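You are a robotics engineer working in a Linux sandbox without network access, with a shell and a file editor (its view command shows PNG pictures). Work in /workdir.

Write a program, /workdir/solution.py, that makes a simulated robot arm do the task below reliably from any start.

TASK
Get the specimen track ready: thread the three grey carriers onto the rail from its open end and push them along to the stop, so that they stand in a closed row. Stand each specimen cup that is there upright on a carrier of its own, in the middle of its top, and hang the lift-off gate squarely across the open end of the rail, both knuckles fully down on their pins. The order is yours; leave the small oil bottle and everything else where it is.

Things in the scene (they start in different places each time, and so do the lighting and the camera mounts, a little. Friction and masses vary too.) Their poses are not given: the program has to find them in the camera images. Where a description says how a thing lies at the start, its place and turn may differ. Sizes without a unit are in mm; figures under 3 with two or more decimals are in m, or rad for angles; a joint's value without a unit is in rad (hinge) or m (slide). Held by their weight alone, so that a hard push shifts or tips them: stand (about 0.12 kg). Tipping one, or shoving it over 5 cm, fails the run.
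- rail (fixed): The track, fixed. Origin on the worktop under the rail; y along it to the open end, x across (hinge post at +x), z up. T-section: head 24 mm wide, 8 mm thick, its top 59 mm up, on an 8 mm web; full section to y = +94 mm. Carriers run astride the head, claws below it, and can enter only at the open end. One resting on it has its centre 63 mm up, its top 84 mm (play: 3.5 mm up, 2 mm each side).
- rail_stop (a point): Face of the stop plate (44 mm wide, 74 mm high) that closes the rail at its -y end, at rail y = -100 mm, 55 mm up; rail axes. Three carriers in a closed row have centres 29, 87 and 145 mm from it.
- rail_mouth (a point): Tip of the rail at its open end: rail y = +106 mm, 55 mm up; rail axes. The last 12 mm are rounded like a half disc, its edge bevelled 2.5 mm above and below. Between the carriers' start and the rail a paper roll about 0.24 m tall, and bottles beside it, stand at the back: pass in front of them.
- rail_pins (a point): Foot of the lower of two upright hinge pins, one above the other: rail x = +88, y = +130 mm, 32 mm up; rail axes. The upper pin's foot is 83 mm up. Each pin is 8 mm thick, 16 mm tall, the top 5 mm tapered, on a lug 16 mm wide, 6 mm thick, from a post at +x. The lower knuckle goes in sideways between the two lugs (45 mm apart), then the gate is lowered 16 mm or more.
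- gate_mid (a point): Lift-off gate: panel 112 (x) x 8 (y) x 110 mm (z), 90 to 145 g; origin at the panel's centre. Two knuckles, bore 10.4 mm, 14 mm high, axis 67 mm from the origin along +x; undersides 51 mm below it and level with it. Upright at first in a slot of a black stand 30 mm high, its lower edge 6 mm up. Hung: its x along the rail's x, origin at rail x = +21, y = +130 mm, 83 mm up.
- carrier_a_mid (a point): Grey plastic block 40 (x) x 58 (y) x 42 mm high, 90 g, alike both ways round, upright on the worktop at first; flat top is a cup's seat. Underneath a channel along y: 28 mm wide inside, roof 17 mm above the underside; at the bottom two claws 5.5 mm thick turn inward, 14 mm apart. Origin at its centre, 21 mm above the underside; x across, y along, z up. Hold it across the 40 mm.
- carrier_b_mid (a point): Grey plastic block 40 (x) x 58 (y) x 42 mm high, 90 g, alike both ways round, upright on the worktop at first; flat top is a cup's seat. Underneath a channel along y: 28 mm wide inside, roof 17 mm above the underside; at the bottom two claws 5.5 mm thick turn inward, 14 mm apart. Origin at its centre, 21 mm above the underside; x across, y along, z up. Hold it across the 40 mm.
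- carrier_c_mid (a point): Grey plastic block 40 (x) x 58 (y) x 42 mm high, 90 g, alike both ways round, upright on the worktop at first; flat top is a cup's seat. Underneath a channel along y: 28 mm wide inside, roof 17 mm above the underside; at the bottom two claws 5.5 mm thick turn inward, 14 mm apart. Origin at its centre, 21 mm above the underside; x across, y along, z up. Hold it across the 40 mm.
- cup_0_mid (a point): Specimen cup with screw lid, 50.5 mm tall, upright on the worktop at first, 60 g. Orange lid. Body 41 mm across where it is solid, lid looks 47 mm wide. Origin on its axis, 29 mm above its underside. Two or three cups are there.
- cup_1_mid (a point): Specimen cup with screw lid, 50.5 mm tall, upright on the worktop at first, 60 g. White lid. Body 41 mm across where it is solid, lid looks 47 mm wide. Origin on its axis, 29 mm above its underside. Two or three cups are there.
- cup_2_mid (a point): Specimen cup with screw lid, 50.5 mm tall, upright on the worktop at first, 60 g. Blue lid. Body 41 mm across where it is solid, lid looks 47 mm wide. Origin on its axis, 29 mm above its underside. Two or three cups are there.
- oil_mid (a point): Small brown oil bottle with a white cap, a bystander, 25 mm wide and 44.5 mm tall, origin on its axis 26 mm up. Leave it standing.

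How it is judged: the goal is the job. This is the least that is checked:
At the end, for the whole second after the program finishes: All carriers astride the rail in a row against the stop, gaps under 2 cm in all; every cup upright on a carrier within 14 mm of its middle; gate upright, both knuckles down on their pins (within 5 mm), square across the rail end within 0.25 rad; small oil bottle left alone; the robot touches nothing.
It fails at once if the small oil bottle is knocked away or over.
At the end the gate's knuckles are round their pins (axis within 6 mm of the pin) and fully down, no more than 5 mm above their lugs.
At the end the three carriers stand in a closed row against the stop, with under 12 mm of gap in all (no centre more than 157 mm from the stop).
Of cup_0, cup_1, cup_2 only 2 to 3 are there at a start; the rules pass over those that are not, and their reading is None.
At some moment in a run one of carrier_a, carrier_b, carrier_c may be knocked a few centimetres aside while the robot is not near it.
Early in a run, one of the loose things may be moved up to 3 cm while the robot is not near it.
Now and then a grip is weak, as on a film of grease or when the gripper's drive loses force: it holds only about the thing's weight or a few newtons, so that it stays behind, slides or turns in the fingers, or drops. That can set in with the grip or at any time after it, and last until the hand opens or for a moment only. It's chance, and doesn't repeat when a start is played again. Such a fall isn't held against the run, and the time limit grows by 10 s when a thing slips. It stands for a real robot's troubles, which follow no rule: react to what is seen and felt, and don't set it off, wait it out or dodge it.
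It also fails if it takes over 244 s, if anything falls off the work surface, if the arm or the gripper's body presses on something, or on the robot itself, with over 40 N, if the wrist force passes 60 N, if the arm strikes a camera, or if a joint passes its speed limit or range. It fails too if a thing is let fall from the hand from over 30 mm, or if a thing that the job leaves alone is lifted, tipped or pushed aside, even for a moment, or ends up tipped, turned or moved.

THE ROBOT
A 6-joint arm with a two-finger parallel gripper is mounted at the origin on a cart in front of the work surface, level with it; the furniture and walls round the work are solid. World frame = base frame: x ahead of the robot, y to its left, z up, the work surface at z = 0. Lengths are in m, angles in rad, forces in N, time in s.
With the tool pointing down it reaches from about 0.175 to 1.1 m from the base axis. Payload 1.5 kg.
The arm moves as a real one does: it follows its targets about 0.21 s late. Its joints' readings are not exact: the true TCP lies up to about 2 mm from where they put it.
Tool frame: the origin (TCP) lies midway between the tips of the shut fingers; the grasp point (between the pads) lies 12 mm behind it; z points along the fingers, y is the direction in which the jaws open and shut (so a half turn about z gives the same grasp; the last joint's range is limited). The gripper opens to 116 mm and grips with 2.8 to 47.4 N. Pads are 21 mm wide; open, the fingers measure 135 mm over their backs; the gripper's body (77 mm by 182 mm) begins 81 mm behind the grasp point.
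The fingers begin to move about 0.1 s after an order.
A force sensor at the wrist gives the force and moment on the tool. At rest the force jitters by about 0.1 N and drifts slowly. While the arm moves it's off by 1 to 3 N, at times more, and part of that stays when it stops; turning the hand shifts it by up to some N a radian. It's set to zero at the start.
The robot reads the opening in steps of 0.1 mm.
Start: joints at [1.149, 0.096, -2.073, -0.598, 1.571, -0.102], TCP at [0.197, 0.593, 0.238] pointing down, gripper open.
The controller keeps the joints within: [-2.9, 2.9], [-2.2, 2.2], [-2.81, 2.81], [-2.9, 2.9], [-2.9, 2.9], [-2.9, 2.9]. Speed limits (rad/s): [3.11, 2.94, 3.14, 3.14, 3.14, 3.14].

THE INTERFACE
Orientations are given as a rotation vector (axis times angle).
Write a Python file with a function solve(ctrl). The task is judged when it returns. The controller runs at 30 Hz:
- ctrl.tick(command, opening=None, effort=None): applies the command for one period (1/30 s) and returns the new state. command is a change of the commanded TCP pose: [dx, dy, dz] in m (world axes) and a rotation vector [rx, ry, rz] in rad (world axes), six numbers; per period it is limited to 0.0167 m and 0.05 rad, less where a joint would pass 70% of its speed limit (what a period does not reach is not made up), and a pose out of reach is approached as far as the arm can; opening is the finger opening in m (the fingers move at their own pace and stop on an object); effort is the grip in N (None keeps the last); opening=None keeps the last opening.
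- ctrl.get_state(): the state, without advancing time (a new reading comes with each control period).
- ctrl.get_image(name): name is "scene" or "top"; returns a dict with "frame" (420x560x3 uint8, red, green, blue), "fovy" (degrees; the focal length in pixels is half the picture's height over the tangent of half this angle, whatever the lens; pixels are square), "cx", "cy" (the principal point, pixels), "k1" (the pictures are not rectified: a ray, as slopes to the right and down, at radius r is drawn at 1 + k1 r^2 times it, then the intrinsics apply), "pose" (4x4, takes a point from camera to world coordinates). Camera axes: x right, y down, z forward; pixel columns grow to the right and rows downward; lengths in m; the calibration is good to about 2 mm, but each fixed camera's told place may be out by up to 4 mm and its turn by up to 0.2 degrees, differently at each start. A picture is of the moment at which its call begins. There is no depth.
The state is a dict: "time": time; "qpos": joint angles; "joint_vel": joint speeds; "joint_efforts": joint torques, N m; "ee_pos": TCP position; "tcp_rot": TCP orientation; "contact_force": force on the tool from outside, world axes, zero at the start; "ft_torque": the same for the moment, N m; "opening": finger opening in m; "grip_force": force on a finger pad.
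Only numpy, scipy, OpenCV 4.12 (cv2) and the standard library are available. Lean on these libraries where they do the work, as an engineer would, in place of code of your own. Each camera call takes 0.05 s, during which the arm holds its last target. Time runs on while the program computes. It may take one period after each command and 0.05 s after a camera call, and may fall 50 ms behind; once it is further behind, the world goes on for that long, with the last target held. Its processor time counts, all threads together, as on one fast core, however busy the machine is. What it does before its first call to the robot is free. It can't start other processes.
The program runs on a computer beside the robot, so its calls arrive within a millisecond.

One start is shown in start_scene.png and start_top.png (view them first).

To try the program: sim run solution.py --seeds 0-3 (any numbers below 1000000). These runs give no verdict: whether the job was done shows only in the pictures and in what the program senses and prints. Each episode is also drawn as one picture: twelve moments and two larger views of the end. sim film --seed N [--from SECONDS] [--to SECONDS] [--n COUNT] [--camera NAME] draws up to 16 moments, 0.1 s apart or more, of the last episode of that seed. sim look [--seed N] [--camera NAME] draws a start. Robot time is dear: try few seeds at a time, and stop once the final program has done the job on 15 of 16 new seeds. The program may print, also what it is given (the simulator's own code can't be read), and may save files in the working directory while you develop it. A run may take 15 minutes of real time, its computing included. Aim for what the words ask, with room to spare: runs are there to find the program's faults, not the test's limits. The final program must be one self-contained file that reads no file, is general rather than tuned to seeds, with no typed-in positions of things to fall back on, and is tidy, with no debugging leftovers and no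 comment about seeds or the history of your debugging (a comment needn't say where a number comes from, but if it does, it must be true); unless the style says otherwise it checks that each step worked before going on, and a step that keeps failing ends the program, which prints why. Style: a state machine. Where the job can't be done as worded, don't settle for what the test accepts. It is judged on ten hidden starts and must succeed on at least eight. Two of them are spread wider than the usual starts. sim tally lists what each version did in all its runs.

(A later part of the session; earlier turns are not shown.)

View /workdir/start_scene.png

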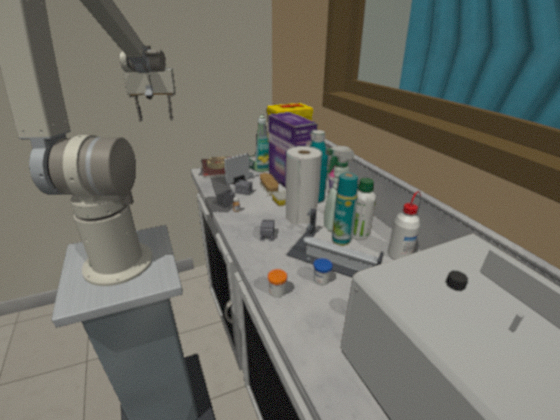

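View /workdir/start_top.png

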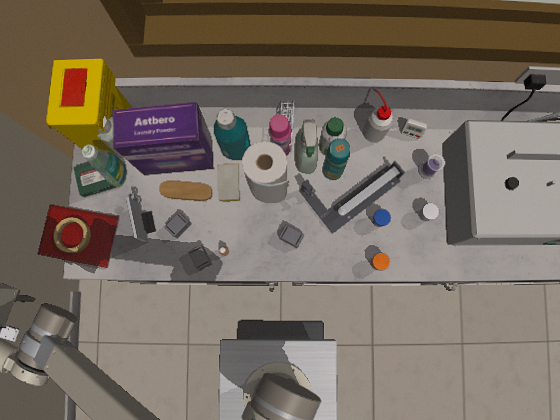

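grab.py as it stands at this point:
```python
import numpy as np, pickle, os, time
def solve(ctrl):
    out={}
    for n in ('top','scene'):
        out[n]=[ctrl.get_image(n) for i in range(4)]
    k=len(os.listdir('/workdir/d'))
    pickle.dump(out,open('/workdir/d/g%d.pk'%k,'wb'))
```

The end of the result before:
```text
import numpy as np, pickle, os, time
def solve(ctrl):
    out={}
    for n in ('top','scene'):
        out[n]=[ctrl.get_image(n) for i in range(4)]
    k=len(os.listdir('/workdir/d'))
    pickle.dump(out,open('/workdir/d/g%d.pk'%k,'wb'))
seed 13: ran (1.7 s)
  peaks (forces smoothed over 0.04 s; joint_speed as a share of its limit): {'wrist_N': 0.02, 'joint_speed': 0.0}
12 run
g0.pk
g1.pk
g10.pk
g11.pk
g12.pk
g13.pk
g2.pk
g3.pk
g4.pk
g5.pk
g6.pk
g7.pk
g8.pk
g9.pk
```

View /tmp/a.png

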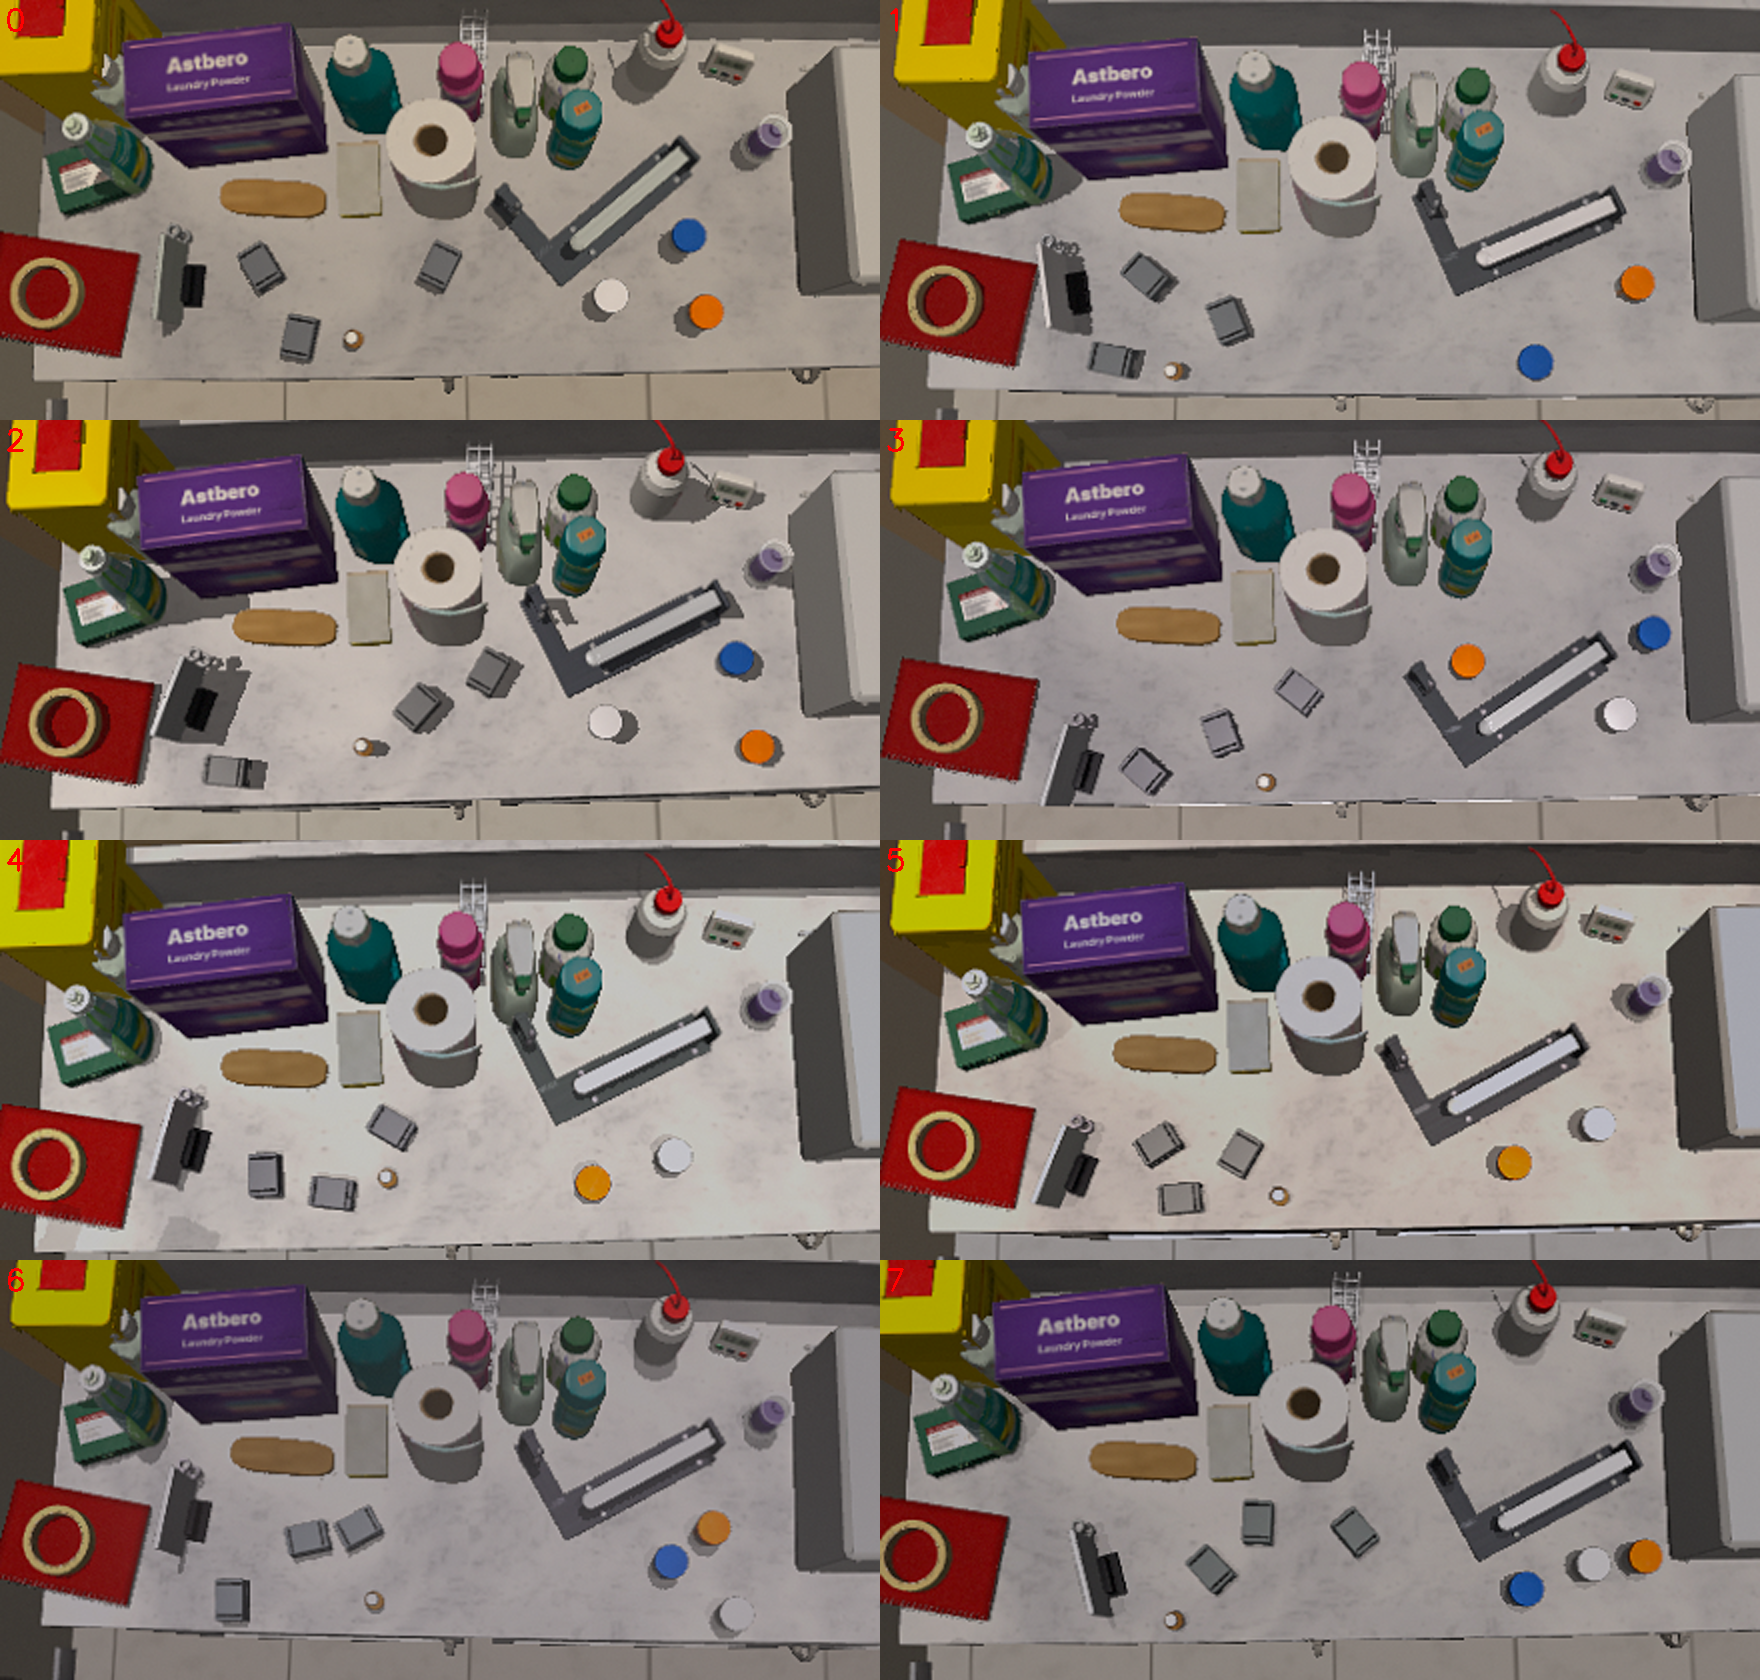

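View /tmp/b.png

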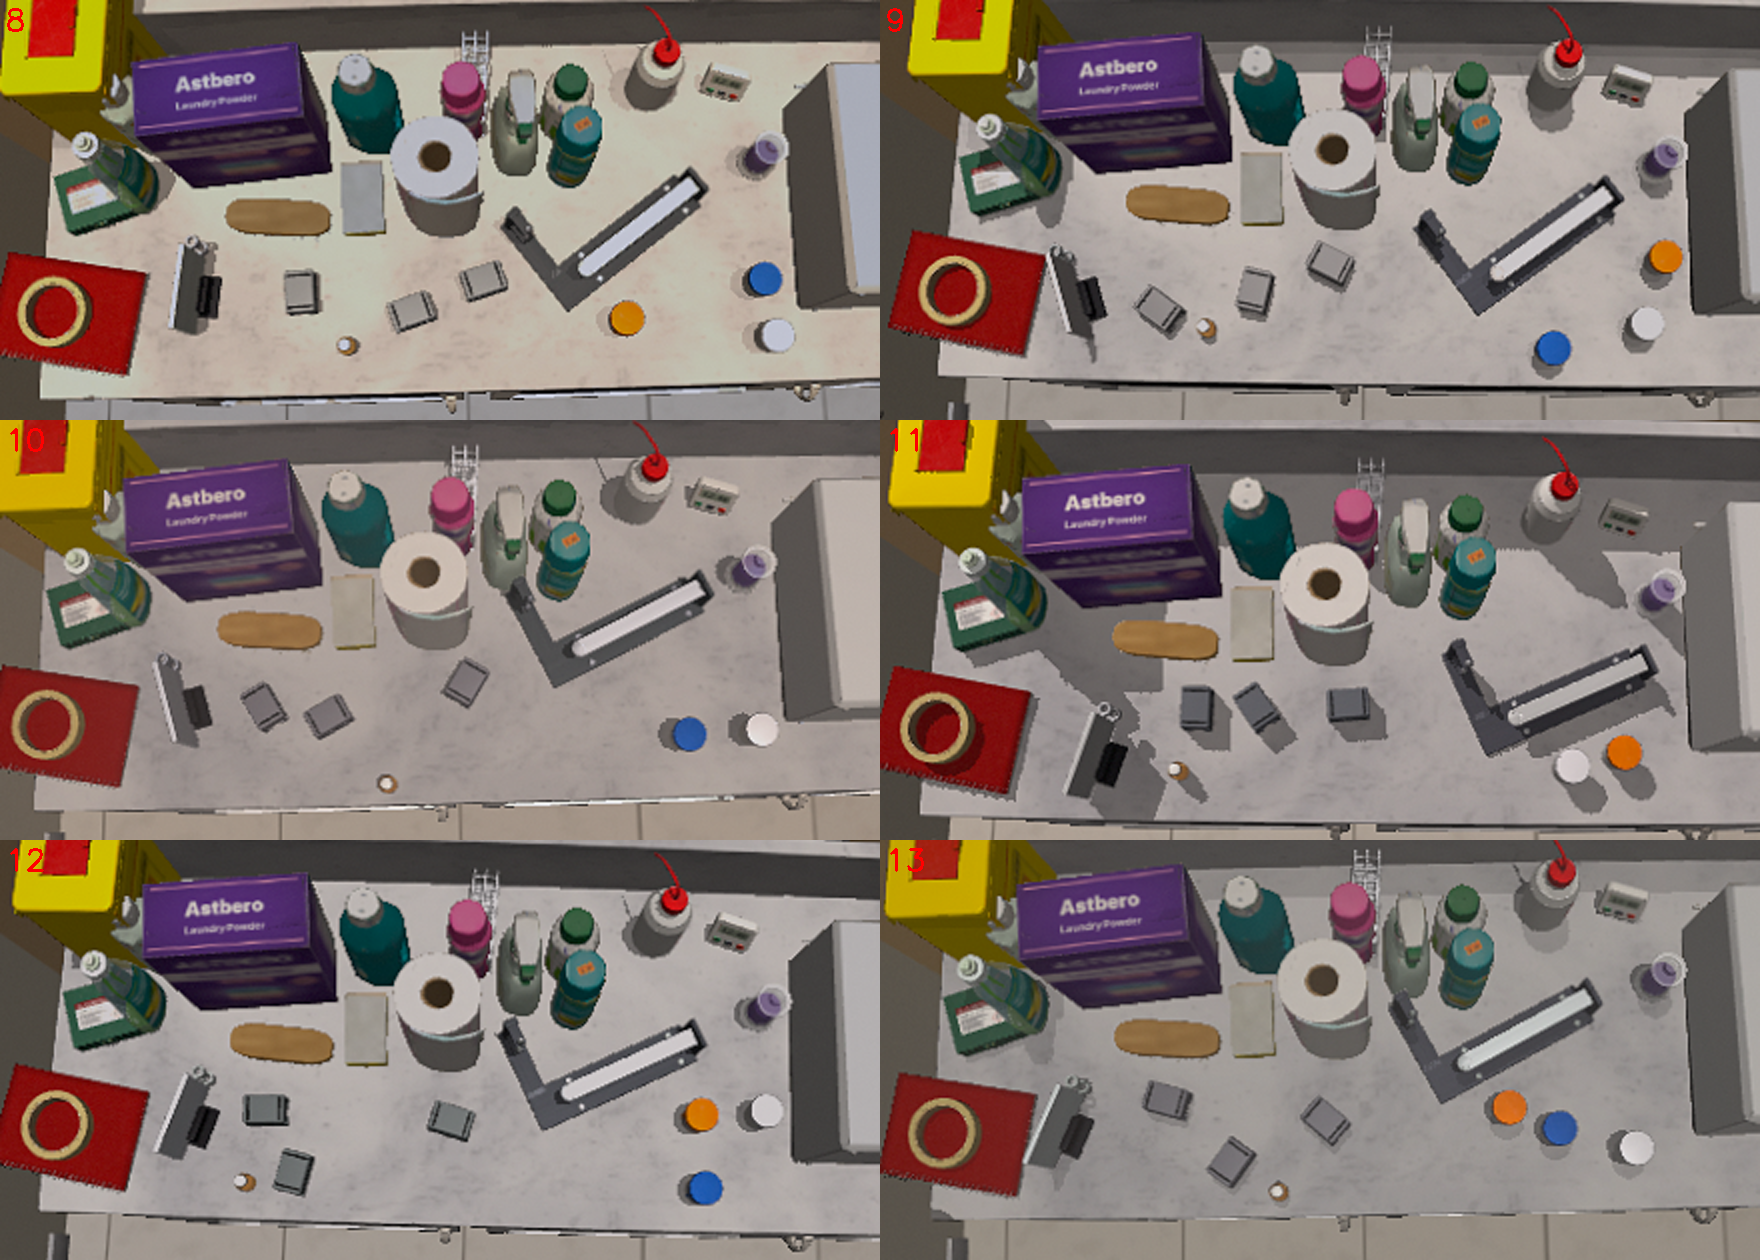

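```bash
cd /workdir; sim look --seed 4 --camera foo; sim look --seed 4 --camera scene;  sim look --seed 4 --camera top; ls pics; python3 -c "
import cv2,glob
for f in glob.glob('pics/*'): print(f,cv2.imread(f).shape)"; sim film --seed 4 --n 2; sim tally
```

View /workdir/pics/look_1.png

```text
picture: /workdir/pics/look_3.png
picture: /workdir/pics/look_4.png
look_1.png
look_3.png
look_4.png
pics/look_4.png (420, 560, 3)
pics/look_3.png (420, 560, 3)
pics/look_1.png (420, 560, 3)
picture: /workdir/pics/part_0_4.png
version 1, grab.py: 2 runs, on seeds 0-1; peak wrist force 0 N, highest fall 0 mm, largest shift of a thing to be left alone 0 mm
version 2, grab.py: 12 runs, on seeds 2-13; peak wrist force 0 N, highest fall 0 mm, largest shift of a thing to be left alone 0 mm
The program as it stands hasn't run.
refused: cameras: scene, top
```

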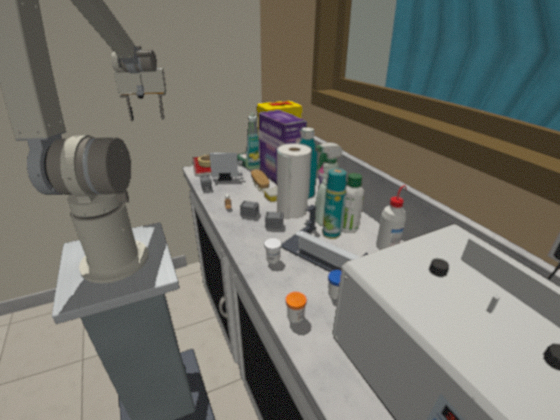

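```bash
cd /workdir; cat > tools.py <<'E'
import numpy as np, cv2, pickle
class Cam:
    def __init__(s,shots):
        m=shots[0]; s.img=np.mean([i['frame'] for i in shots],0).astype('f4')
        s.f=210/np.tan(np.radians(m['fovy'])/2); s.c=np.array([m['cx'],m['cy']]); s.k=m['k1']
        s.R=m['pose'][:3,:3]; s.t=m['pose'][:3,3]
    def proj(s,P):
        q=(np.asarray(P,float)-s.t)@s.R; u=q[...,:2]/q[...,2:]
        return u*(1+s.k*(u*u).sum(-1,keepdims=True))*s.f+s.c
    def ray(s,p):
        d=(np.asarray(p,float)-s.c)/s.f; u=d.copy()
        for i in range(8): u=d/(1+s.k*(u*u).sum(-1,keepdims=True))
        return np.concatenate([u,np.ones_like(u[...,:1])],-1)@s.R.T
    def back(s,p,z):
        r=s.ray(p); return s.t+r*((z-s.t[2])/r[...,2:])
    def sample(s,P,interp=cv2.INTER_CUBIC):
        p=s.proj(P).astype('f4'); return cv2.remap(s.img,p[...,0],p[...,1],interp)
def load(k):
    o=pickle.load(open('/workdir/d/g%d.pk'%k,'rb')); return Cam(o['top']),Cam(o['scene'])
def tri(a,pa,b,pb):
    ra,rb=a.ray(pa),b.ray(pb); l=np.linalg.lstsq(np.c_[ra,-rb],b.t-a.t,rcond=None)[0]
    A,B=a.t+l[0]*ra,b.t+l[1]*rb; return (A+B)/2,np.linalg.norm(A-B)
def save(n,a): cv2.imwrite(n,np.clip(a,0,255).astype('u1')[...,::-1])
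E
python3 -c "
from tools import *
t,s=load(4)
X,Y=np.meshgrid(np.arange(.85,.25,-.0008),np.arange(.7,-.6,-.0008),indexing='ij')
a=t.sample(np.stack([X,Y,0*X],-1))
for x in np.arange(.3,.85,.1): cv2.line(a,(0,int((.85-x)/.0008)),(20,int((.85-x)/.0008)),(255,0,0),2);cv2.putText(a,'%.1f'%x,(22,int((.85-x)/.0008)),0,.6,(255,0,0),2)
for y in np.arange(-.5,.7,.1): cv2.putText(a,'|%.1f'%y,(int((.7-y)/.0008),740),0,.6,(255,0,0),2)
save('/tmp/a.png',a)
save('/tmp/b.png',np.vstack([cv2.resize(s.img[110:310,180:460],None,fx=5,fy=5,interpolation=cv2.INTER_CUBIC),cv2.resize(t.img[80:230,200:480],None,fx=5,fy=5,interpolation=cv2.INTER_CUBIC)]))
o=pickle.load(open('d/g4.pk','rb'))
for n in o: print(n,np.std([i['frame'] for i in o[n]],0,ddof=1).mean())
"
```

View /tmp/a.png

View /tmp/b.png

```text
top 1.4131671537648678
scene 2.0938778155129354
```

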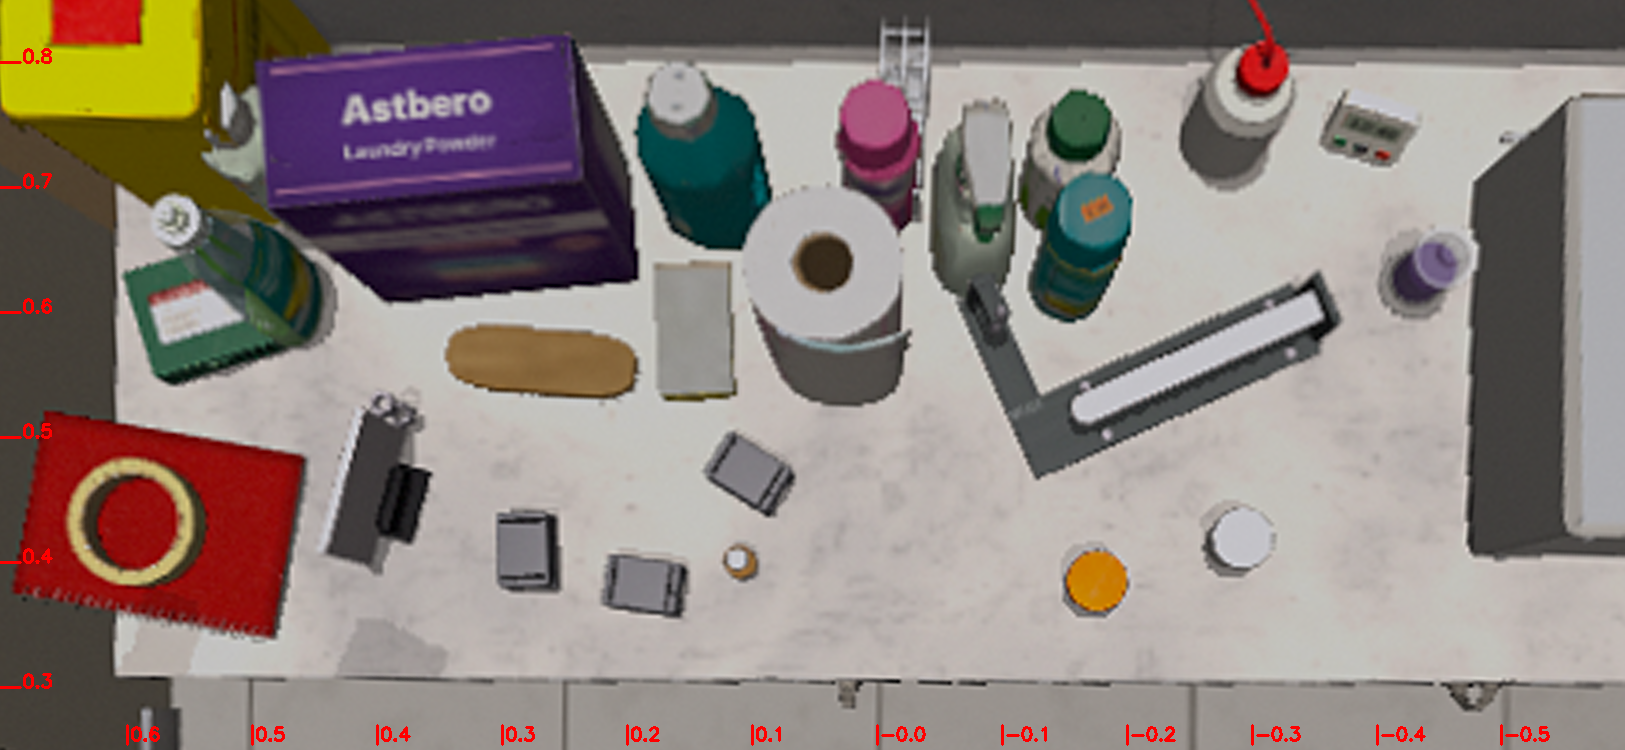

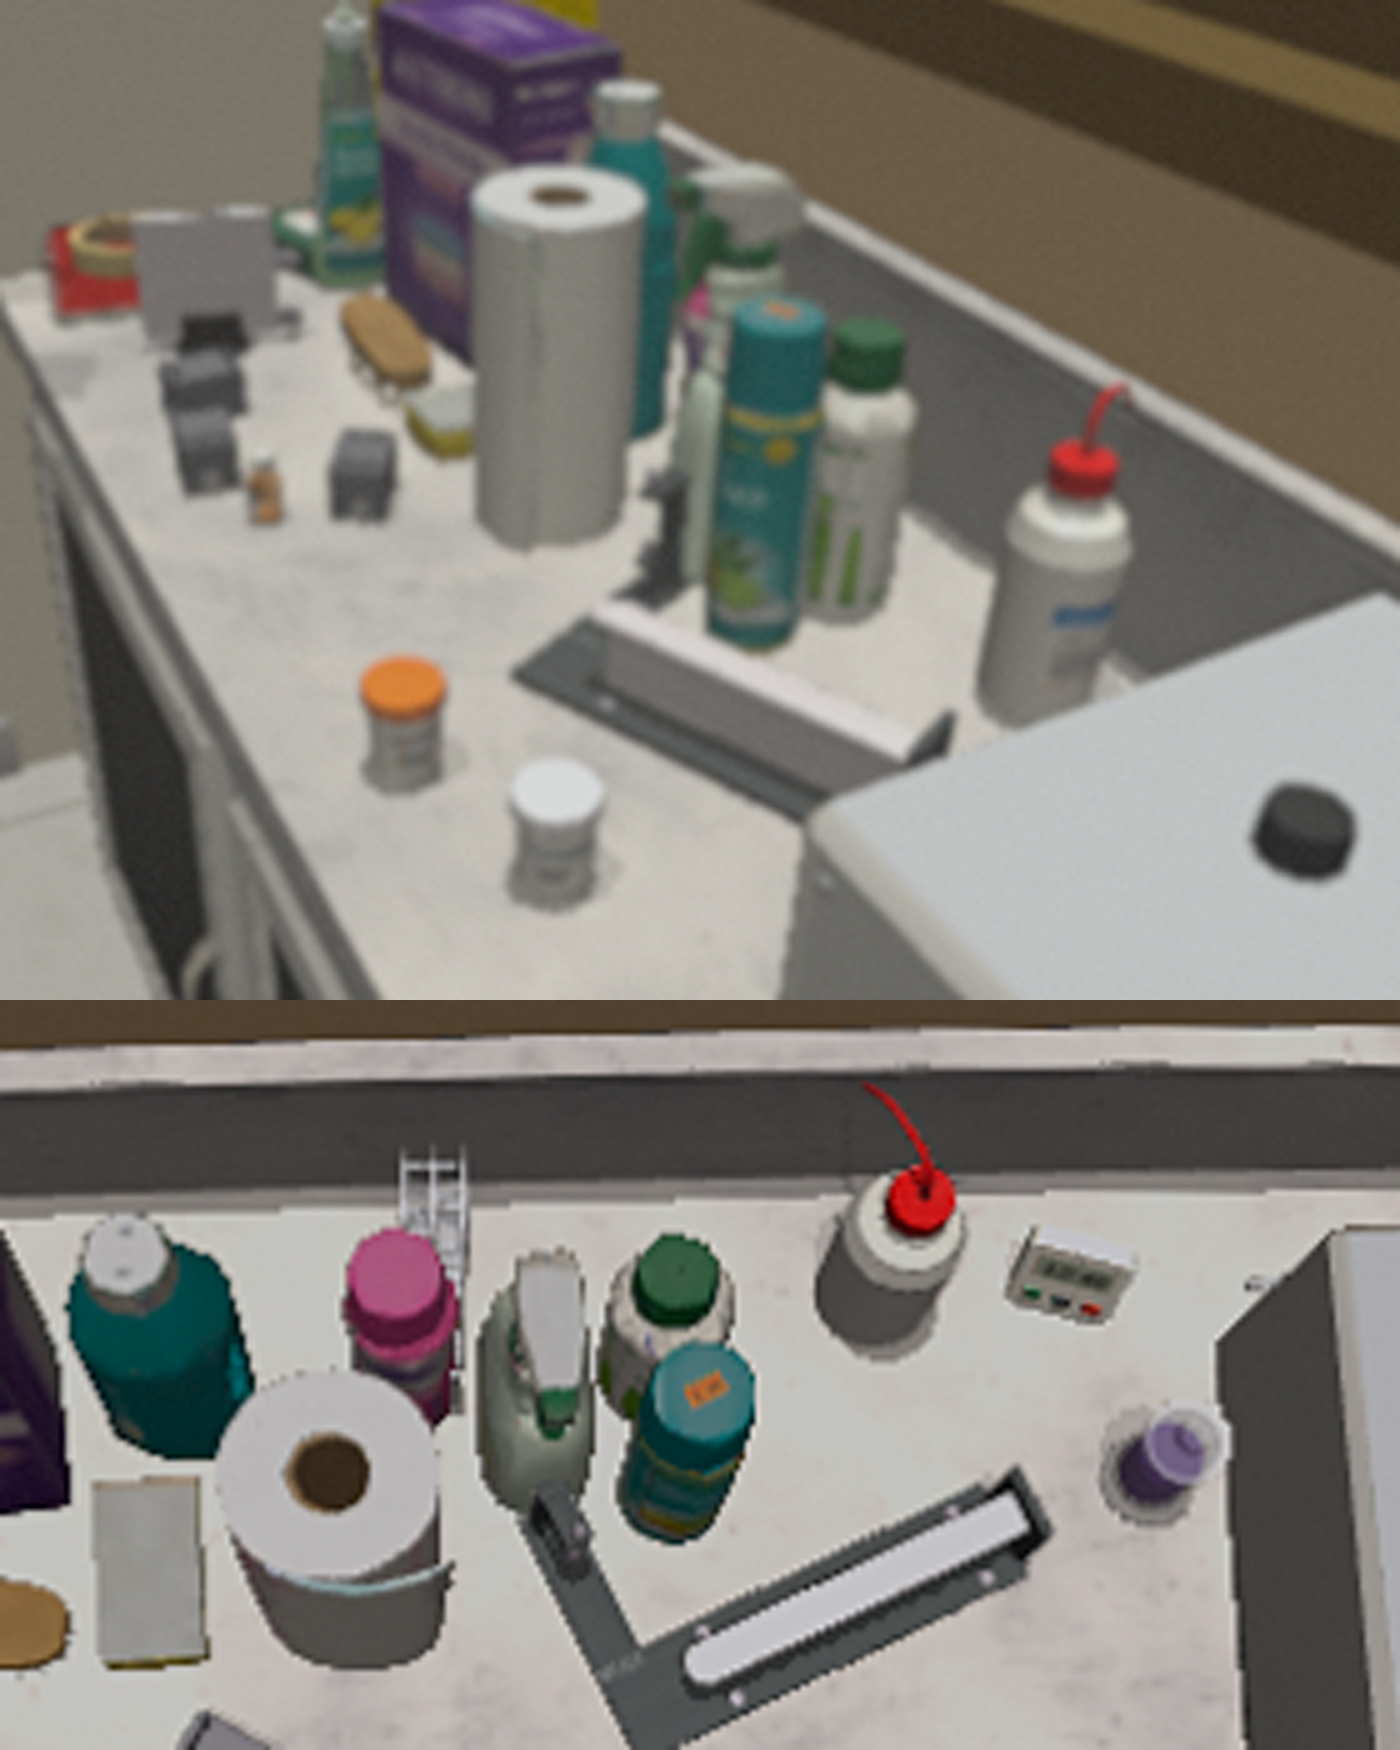

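```bash
cd /workdir; python3 -c "
from tools import *
t,s=load(4)
S=lambda x,y:((x-2)/5+180,(y-2)/5+110)
T=lambda x,y:((x-2)/5+200,(y-1002)/5+80)
for n,a,b in [('can',(780,310),(705,1390)),('roll',(560,195),(330,1472)),('green',(867,328),(677,1272)),('orange',(403,680),None),('spray',(700,182),(555,1400))]:
    if b: print(n,tri(t,T(*b),s,S(*a)))
print('machine',t.back(T(1220,1340),0),[ (z,s.back(S(812,820),z)) for z in (.15,.2,.22,.25)])
ims=[]
def patch(c,x,y,z,r=.075,st=.0004):
    X,Y=np.meshgrid(np.arange(x+r,x-r,-st)[:int(2*r/st)],np.arange(y+r,y-r,-st)[:int(2*r/st)],indexing='ij')
    return c.sample(np.stack([X,Y,0*X+z],-1))
rows=[]
for k,g,c in [(0,(175,275),(262,268)),(4,(180,297),(265,335)),(9,(195,290),(280,310)),(11,(215,330),(378,285))]:
    t,s=load(k); row=[]
    p=t.back((g[0]/2+50,g[1]/2+90),.06);row.append(patch(t,p[0],p[1],.06))
    q=s.proj(p).astype(int); row.append(cv2.resize(s.img[q[1]-20:q[1]+20,q[0]-20:q[0]+20],row[0].shape[:2],interpolation=cv2.INTER_CUBIC))
    p=t.back((c[0]/2+50,c[1]/2+90),.042);row.append(patch(t,p[0],p[1],.042))
    q={0:(505,205),4:(525,195),9:(550,228),11:(580,238)}[k]
    p=t.back((q[0]/2+50,q[1]/2+90),.06);row.append(patch(t,p[0],p[1],.06))
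    q=s.proj(p).astype(int); row.append(cv2.resize(s.img[q[1]-25:q[1]+25,q[0]-25:q[0]+25],row[0].shape[:2],interpolation=cv2.INTER_CUBIC))
    rows.append(np.hstack(row))
save('/tmp/a.png',np.vstack(rows)*1.3)
"
```

View /tmp/a.png

```text
can (array([ 0.62129466, -0.15020775,  0.21888988]), np.float64(0.002418860646736224))
roll (array([0.5820219 , 0.03198967, 0.23036235]), np.float64(0.00048546279710358684))
green (array([ 0.69084631, -0.14281318,  0.19103094]), np.float64(0.0022492839683630407))
spray (array([ 0.60765113, -0.07623767,  0.26938292]), np.float64(0.010293407399770686))
machine [ 0.70580683 -0.48141755  0.        ] [(0.15, array([ 0.44894518, -0.43455299,  0.15      ])), (0.2, array([ 0.41191196, -0.47684352,  0.2       ])), (0.22, array([ 0.39709867, -0.49375973,  0.22      ])), (0.25, array([ 0.37487874, -0.51913405,  0.25      ]))]
```

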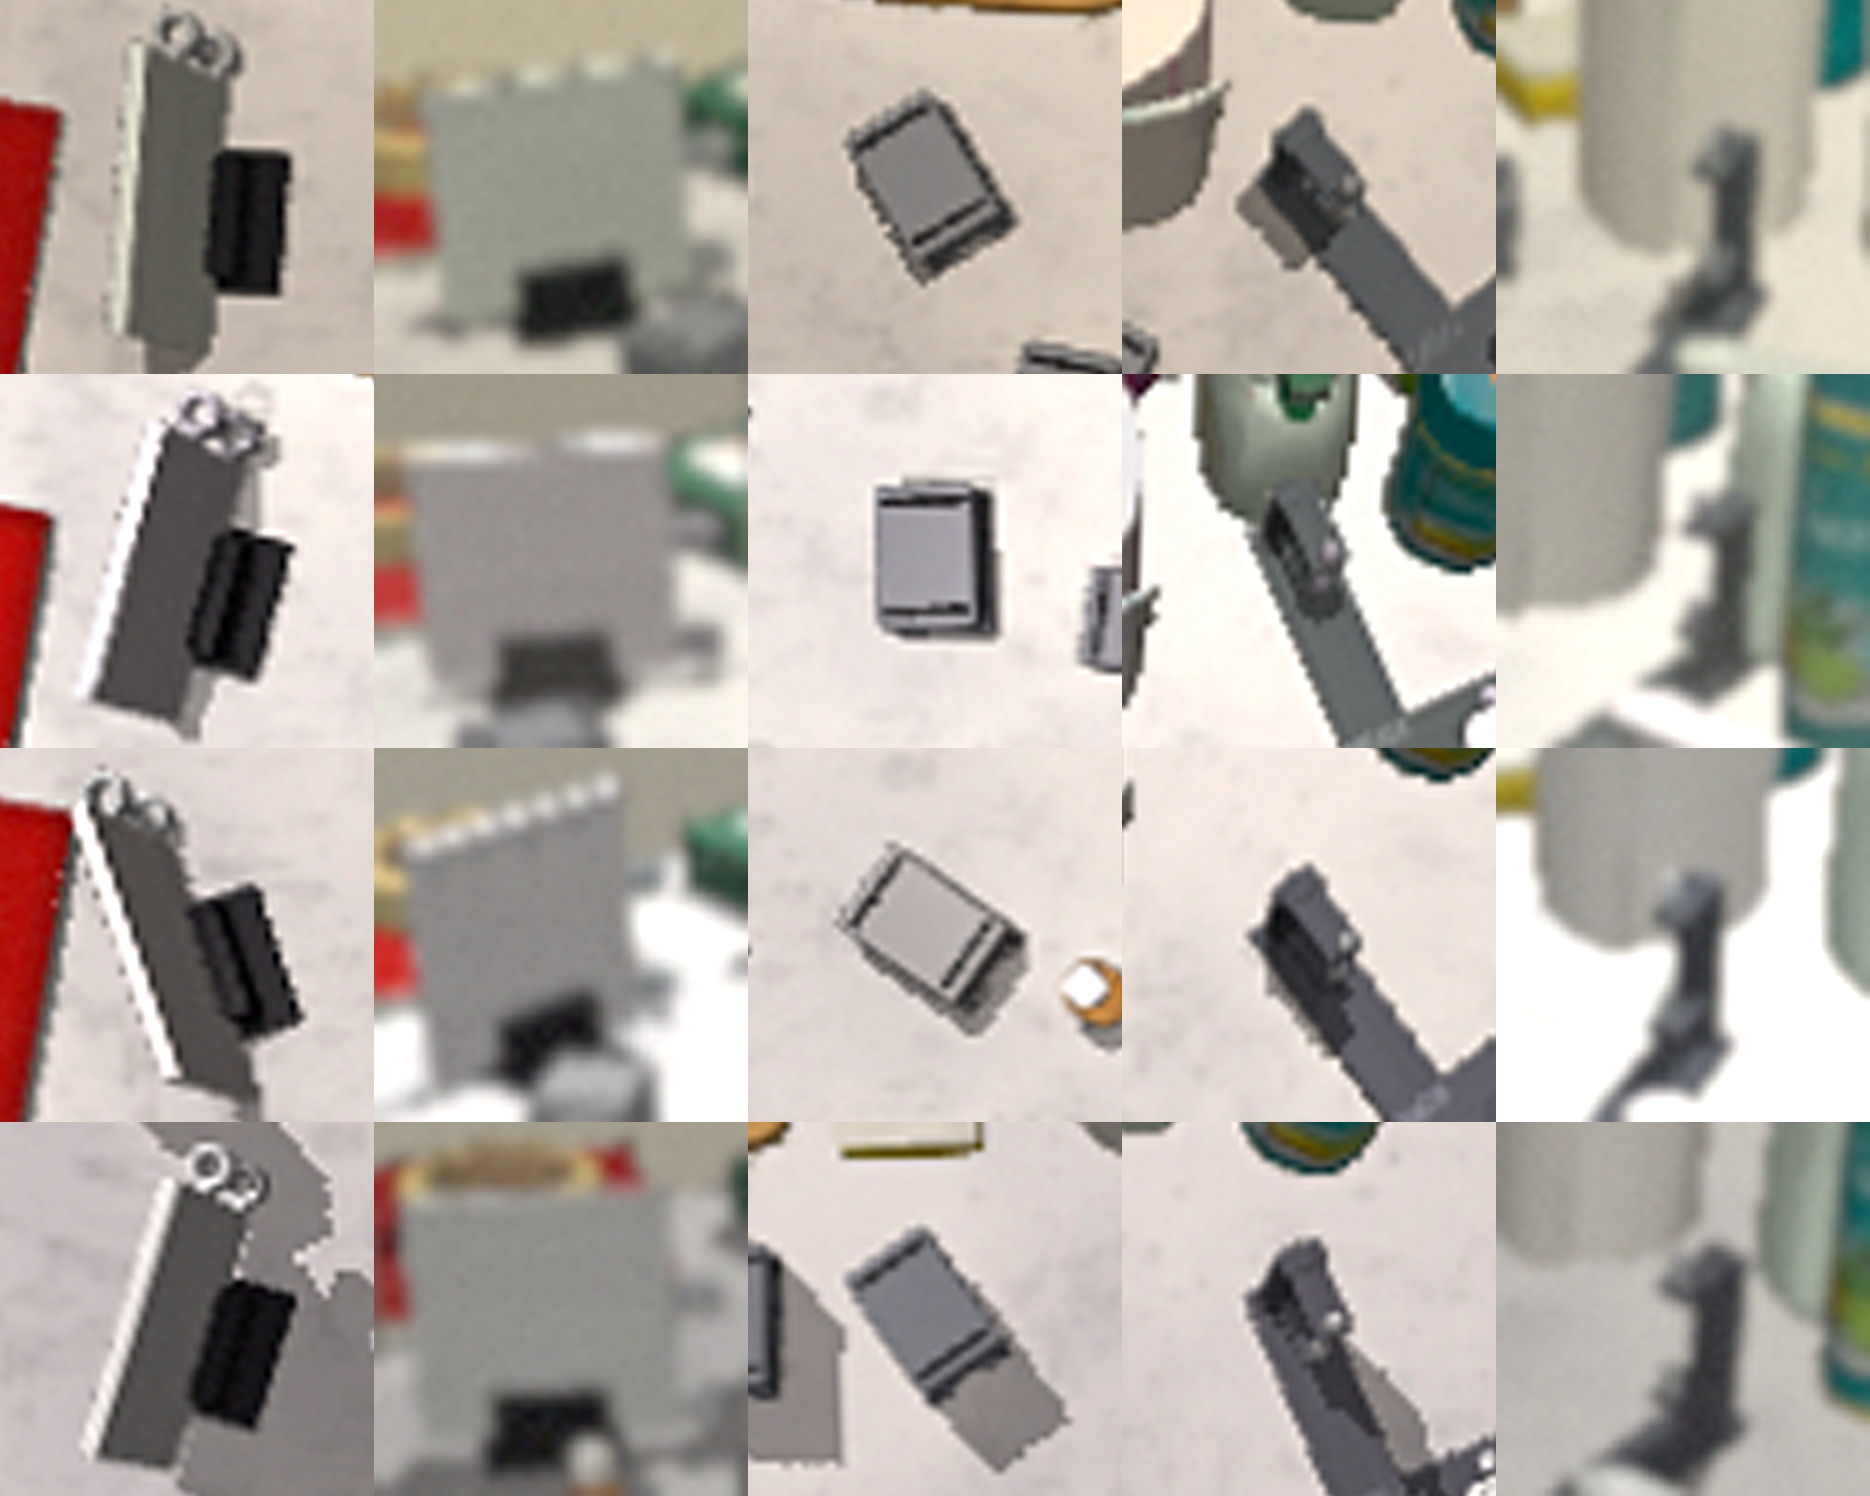

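```bash
cd /workdir; cat > p_vision.py <<'E'
import math
from dataclasses import dataclass

import cv2
import numpy as np
from scipy import ndimage, optimize
from scipy.spatial.transform import Rotation, Slerp

cv2.setNumThreads(1)

# ---------------------------------------------------------------- sizes (m)
WORK_X, WORK_Y = (0.26, 0.72), (-0.56, 0.58)    # part of the plane that is searched
RAIL_TOP, RAIL_TIP, RAIL_STOP, RAIL_HALF = 0.059, 0.106, -0.100, 0.012
CARRIER_W, CARRIER_L, CARRIER_H = 0.040, 0.058, 0.042
CARRIER_LIFT = 0.042                            # underside of a carrier resting on the rail
CUP_H, CUP_R = 0.0505, 0.0235
OIL_H, OIL_R = 0.0445, 0.0125
GATE_W, GATE_T, GATE_H, GATE_TOP = 0.112, 0.008, 0.110, 0.116
KNUCKLE_X = 0.067
ROLL_H, ROLL_R = 0.235, 0.058
CAN_H, CAN_R = 0.220, 0.028


def wrap(angle, period=2 * math.pi):
    return (angle + period / 2) % period - period / 2


@dataclass
class Frame:
    """A place and a turn on the worktop."""
    x: float
    y: float
    yaw: float = 0.0

    @property
    def xy(self):
        return np.array([self.x, self.y])

    @property
    def axes(self):
        c, s = math.cos(self.yaw), math.sin(self.yaw)
        return np.array([[c, -s, 0], [s, c, 0], [0, 0, 1]])

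    def world(self, local):
        return np.asarray(local, float) @ self.axes.T + [self.x, self.y, 0]

    def local(self, world):
        return (np.asarray(world, float) - [self.x, self.y, 0]) @ self.axes


# ---------------------------------------------------------------- vision
class View:
    """The mean of a few pictures of one camera, with its lens model."""

    def __init__(self, shots, shift=(0.0, 0.0, 0.0)):
        shot = shots[0]
        self.rgb = np.mean([s["frame"] for s in shots], axis=0).astype(np.float32)
        self.grey = self.rgb.mean(axis=2)
        self.log = np.log(self.grey + 8)
        self.focal = self.rgb.shape[0] / 2 / math.tan(math.radians(shot["fovy"]) / 2)
        self.centre = np.array([shot["cx"], shot["cy"]])
        self.k1 = shot["k1"]
        pose = np.asarray(shot["pose"])
        self.rot, self.pos = pose[:3, :3], pose[:3, 3] + shift

    def project(self, points):
        q = (points - self.pos) @ self.rot
        u = q[..., :2] / q[..., 2:]
        return u * (1 + self.k1 * (u * u).sum(-1, keepdims=True)) * self.focal + self.centre

    def sample(self, image, points):
        p = self.project(points)
        return ndimage.map_coordinates(image, [p[..., 1], p[..., 0]], order=1, mode="nearest")

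    def plan(self, image, z, step):
        """The image redrawn on the plane at height z (rows x, columns y), and that plane's points."""
        x, y = np.meshgrid(np.arange(*WORK_X, step), np.arange(*WORK_Y, step), indexing="ij")
        points = np.stack([x, y, np.full_like(x, z)], axis=-1)
        p = self.project(points).astype(np.float32)
        flat = cv2.remap(image, p[..., 0], p[..., 1], cv2.INTER_LINEAR, borderMode=cv2.BORDER_REPLICATE)
        return flat, points


def grid(xs, ys, z):
    x, y = np.meshgrid(xs, ys, indexing="ij")
    return np.stack([x.ravel(), y.ravel(), np.full(x.size, z)], axis=1)


def match(view, image, z, step, radius, pattern, yaws):
    """Best normalised correlation of pattern(x, y) with the plane at z, over the given turns."""
    flat, points = view.plan(image, z, step)
    n = int(radius / step)
    flat = cv2.copyMakeBorder(flat, n, n, n, n, cv2.BORDER_REPLICATE)
    fine = (np.arange(3 * (2 * n + 1)) - 3 * n - 1) * step / 3
    u, v = np.meshgrid(fine, fine, indexing="ij")
    scores = []
    for yaw in yaws:
        c, s = math.cos(yaw), math.sin(yaw)
        value, mask = pattern(c * u + s * v, c * v - s * u)
        value = cv2.GaussianBlur(value.astype(np.float32), (0, 0), 0.0036 / step)[1::3, 1::3]
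        mask = mask[1::3, 1::3].astype(np.float32)
        value = (value - (value * mask).sum() / mask.sum()) * mask
        mean = cv2.matchTemplate(flat, mask, cv2.TM_CCORR)
        spread = cv2.matchTemplate(flat * flat, mask, cv2.TM_CCORR) - mean * mean / mask.sum()
        norm = np.sqrt(np.maximum(spread, 0) + 0.03 ** 2 * mask.sum()) * np.linalg.norm(value)
        scores.append(cv2.matchTemplate(flat, value, cv2.TM_CCORR) / norm)
    return np.max(scores, axis=0), np.asarray(yaws)[np.argmax(scores, axis=0)], points


def peaks(score, yaw, points, least, apart, most):
    """Separate maxima of a match, best first, as (score, Frame)."""
    score, found = score.copy(), []
    while len(found) < most and score.max() > least:
        i = np.unravel_index(score.argmax(), score.shape)
        found.append((score[i], Frame(*points[i][:2], yaw[i])))
        score[np.linalg.norm(points - points[i], axis=-1) < apart] = -1
    return found


def refine(frame, merit, length):
    """The frame near the given one with the highest merit; length scales the turn."""
    def moved(p):
        return Frame(frame.x + p[0], frame.y + p[1], frame.yaw + p[2] / length)
    fit = optimize.minimize(lambda p: -merit(moved(p)), np.zeros(3), method="Nelder-Mead", options={
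        "initial_simplex": np.vstack([np.zeros(3), 0.0015 * np.eye(3)]), "xatol": 5e-5, "fatol": 1e-3})
    return -fit.fun, moved(fit.x)


def edge_step(view, image, frame, points, normals, reach=0.002):
    """Brightness just inside an outline less that just outside it, point by point."""
    inner, outer = view.sample(image, frame.world(np.stack([points - reach * normals, points + reach * normals])))
    return inner - outer


def rail_pattern(x, y):
    head = (np.hypot(x, np.maximum(y - RAIL_TIP + RAIL_HALF, 0)) < RAIL_HALF) & (y > RAIL_STOP)
    mask = (abs(x) < 0.019) & (y > RAIL_STOP - 0.004) & (y < 0.140)
    arm = (x > 0) & (x < 0.085) & (abs(y - 0.130) < 0.008)
    return head, mask | arm


def find_rail(view):
    """The rail, by its bright head on the dark L-shaped base."""
    found = peaks(*match(view, view.log, RAIL_TOP, 0.005, 0.165, rail_pattern, np.radians(np.arange(0, 360, 5))),
                  0.5, 0.05, 1)
    if not found:
        return None
    along, arc = np.linspace(-0.09, 0.09, 60), np.linspace(0.2, math.pi - 0.2, 14)
    round_end = np.stack([np.cos(arc), np.sin(arc), 0 * arc], axis=1)
    points = np.vstack([grid([-RAIL_HALF, RAIL_HALF], along, RAIL_TOP),
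                        round_end * (RAIL_HALF - 0.001) + [0, RAIL_TIP - RAIL_HALF, RAIL_TOP - 0.001],
                        grid(np.linspace(-0.009, 0.009, 10), [RAIL_STOP], RAIL_TOP)])
    normals = np.vstack([grid([-1, 1], 0 * along, 0), round_end, grid(np.zeros(10), [-1], 0)])
    frame = found[0][1]
    for reach in (0.005, 0.002):
        _, frame = refine(frame, lambda f: edge_step(view, view.grey, f, points, normals, reach).mean(), 0.1)
    return frame


def carrier_pattern(x, y):
    stripes = (abs(abs(y) - 0.0225) < 0.0015) & (abs(x) < 0.017)
    return ~stripes, (abs(x) < 0.0175) & (abs(y) < 0.0275)


def find_carriers(view, z=CARRIER_H, least=0.5, most=6):
    """Upright carriers with their tops at z, by the two dark stripes across each top."""
    return peaks(*match(view, view.log, z, 0.002, 0.036, carrier_pattern, np.radians(np.arange(0, 180, 7.5))),
                  least, 0.035, most)
E
cat > t1.py <<'E'
from p_vision import *
import pickle,time
from tools import save
R=[];C=[]
for k in range(14):
    o=pickle.load(open('d/g%d.pk'%k,'rb')); v=View(o['top'])
    t=time.time(); r=find_rail(v); t1=time.time(); cs=find_carriers(v); t2=time.time()
    print(k,np.round([r.x,r.y,r.yaw],4),np.round([t1-t,t2-t1],2),np.round([c[0] for c in cs],2),'can',np.round(r.local([.621,-.150,0])[:2],3),'roll',np.round(r.local([.582,.032,0])[:2],3))
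    def P(f,xs,ys,z): return v.sample(v.grey,f.world(grid(xs,ys,z))).reshape(len(xs),len(ys))
    R.append([P(r,np.arange(.14,-.05,-.0004),np.arange(.17,-.13,-.0004),z) for z in (.059,.099)])
    for s,f in cs[:3]: C.append(P(f,np.arange(-.04,.04,.0002),np.arange(-.04,.04,.0002),.042))
R=np.mean(R,0);C=np.mean(C,0)
cv2.imwrite('/tmp/a.png',np.vstack([np.hstack(R),np.hstack([C,np.zeros((400,2*R.shape[2]-400))])])*1.3)
print(np.round(C[150:250].mean(0)[::5]));print(np.round(C[:,85:92].mean(1)[::5]))
E
python3 t1.py
```

View /tmp/a.png

```text
0 [ 0.5418 -0.2261  0.6827] [0.15 0.14] [0.9  0.9  0.85 0.71 0.7  0.68] can [0.109 0.009] roll [0.194 0.175]
1 [ 0.5336 -0.2566  0.4021] [0.14 0.14] [0.91 0.88 0.85 0.69 0.68 0.67] can [0.122 0.064] roll [0.158 0.247]
2 [ 0.5412 -0.2573  0.4244] [0.14 0.13] [0.89 0.87 0.84 0.72 0.69 0.69] can [0.117 0.065] roll [0.156 0.247]
3 [ 0.4587 -0.2636  0.576 ] [0.14 0.13] [0.88 0.85 0.83 0.7  0.69 0.68] can [0.198 0.007] roll [0.264 0.181]
4 [ 0.5525 -0.2485  0.4191] [0.14 0.13] [0.87 0.85 0.83 0.7  0.69 0.68] can [0.103 0.062] roll [0.141 0.244]
5 [ 0.5158 -0.2308  0.4837] [0.14 0.13] [0.91 0.88 0.83 0.75 0.7  0.69] can [0.131 0.023] roll [0.181 0.202]
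6 [ 0.5477 -0.2576  0.5151] [0.15 0.15] [0.88 0.88 0.85 0.7  0.68 0.68] can [0.117 0.058] roll [0.173 0.235]
7 [ 0.5082 -0.3171  0.469 ] [0.15 0.14] [0.88 0.87 0.86 0.68 0.68 0.66] can [0.176 0.098] roll [0.224 0.278]
8 [ 0.5267 -0.2441  0.6346] [0.15 0.15] [0.89 0.87 0.87 0.68 0.68 0.67] can [0.132 0.02 ] roll [0.208 0.19 ]
9 [ 0.5223 -0.2649  0.6311] [0.15 0.14] [0.87 0.86 0.83 0.67 0.65 0.65] can [0.147 0.035] roll [0.223 0.204]
10 [ 0.558  -0.2591  0.4466] [0.16 0.15] [0.9  0.88 0.87 0.68 0.67 0.65] can [0.104 0.071] roll [0.147 0.252]
11 [ 0.484  -0.3083  0.4086] [0.15 0.16] [0.88 0.85 0.85 0.79 0.69 0.68] can [0.189 0.091] roll [0.225 0.273]
12 [ 0.5367 -0.2296  0.4505] [0.16 0.14] [0.91 0.84 0.79 0.77 0.7  0.68] can [0.111 0.035] roll [0.155 0.216]
13 [ 0.5575 -0.2357  0.4767] [0.14 0.13] [0.87 0.87 0.86 0.74 0.69 0.67] can [0.096 0.047] roll [0.145 0.227]
[163. 163. 162. 161. 160. 158. 156. 153. 149. 142. 133. 122. 114. 111.
 109. 100.  84.  67.  59.  64.  81. 100. 112. 118. 120. 120. 119. 119.
 119. 119. 119. 119. 119. 119. 119. 119. 119. 119. 119. 119. 119. 119.
 119. 119. 119. 119. 119. 119. 119. 119. 119. 119. 120. 120. 120. 121.
 121. 120. 116. 105.  88.  69.  60.  65.  83. 101. 109. 106.  97.  89.
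  85.  88.  97. 108. 117. 125. 132. 138. 142. 146.]
[157. 157. 156. 156. 157. 157. 157. 157. 157. 156. 155. 151. 144. 136.
 127. 118. 109. 101.  95.  90.  87.  85.  83.  80.  77.  72.  67.  63.
  62.  62.  61.  61.  61.  62.  62.  62.  62.  63.  63.  62.  61.  61.
  61.  60.  60.  60.  60.  61.  61.  61.  62.  63.  63.  64.  68.  73.
  81.  91. 103. 115. 127. 137. 145. 152. 157. 160. 162. 163. 163. 163.
 163. 163. 163. 163. 163. 163. 162. 162. 161. 161.]
[ WARN:0@5.929] global loadsave.cpp:1063 imwrite_ Unsupported depth image for selected encoder is fallbacked to CV_8U.
```

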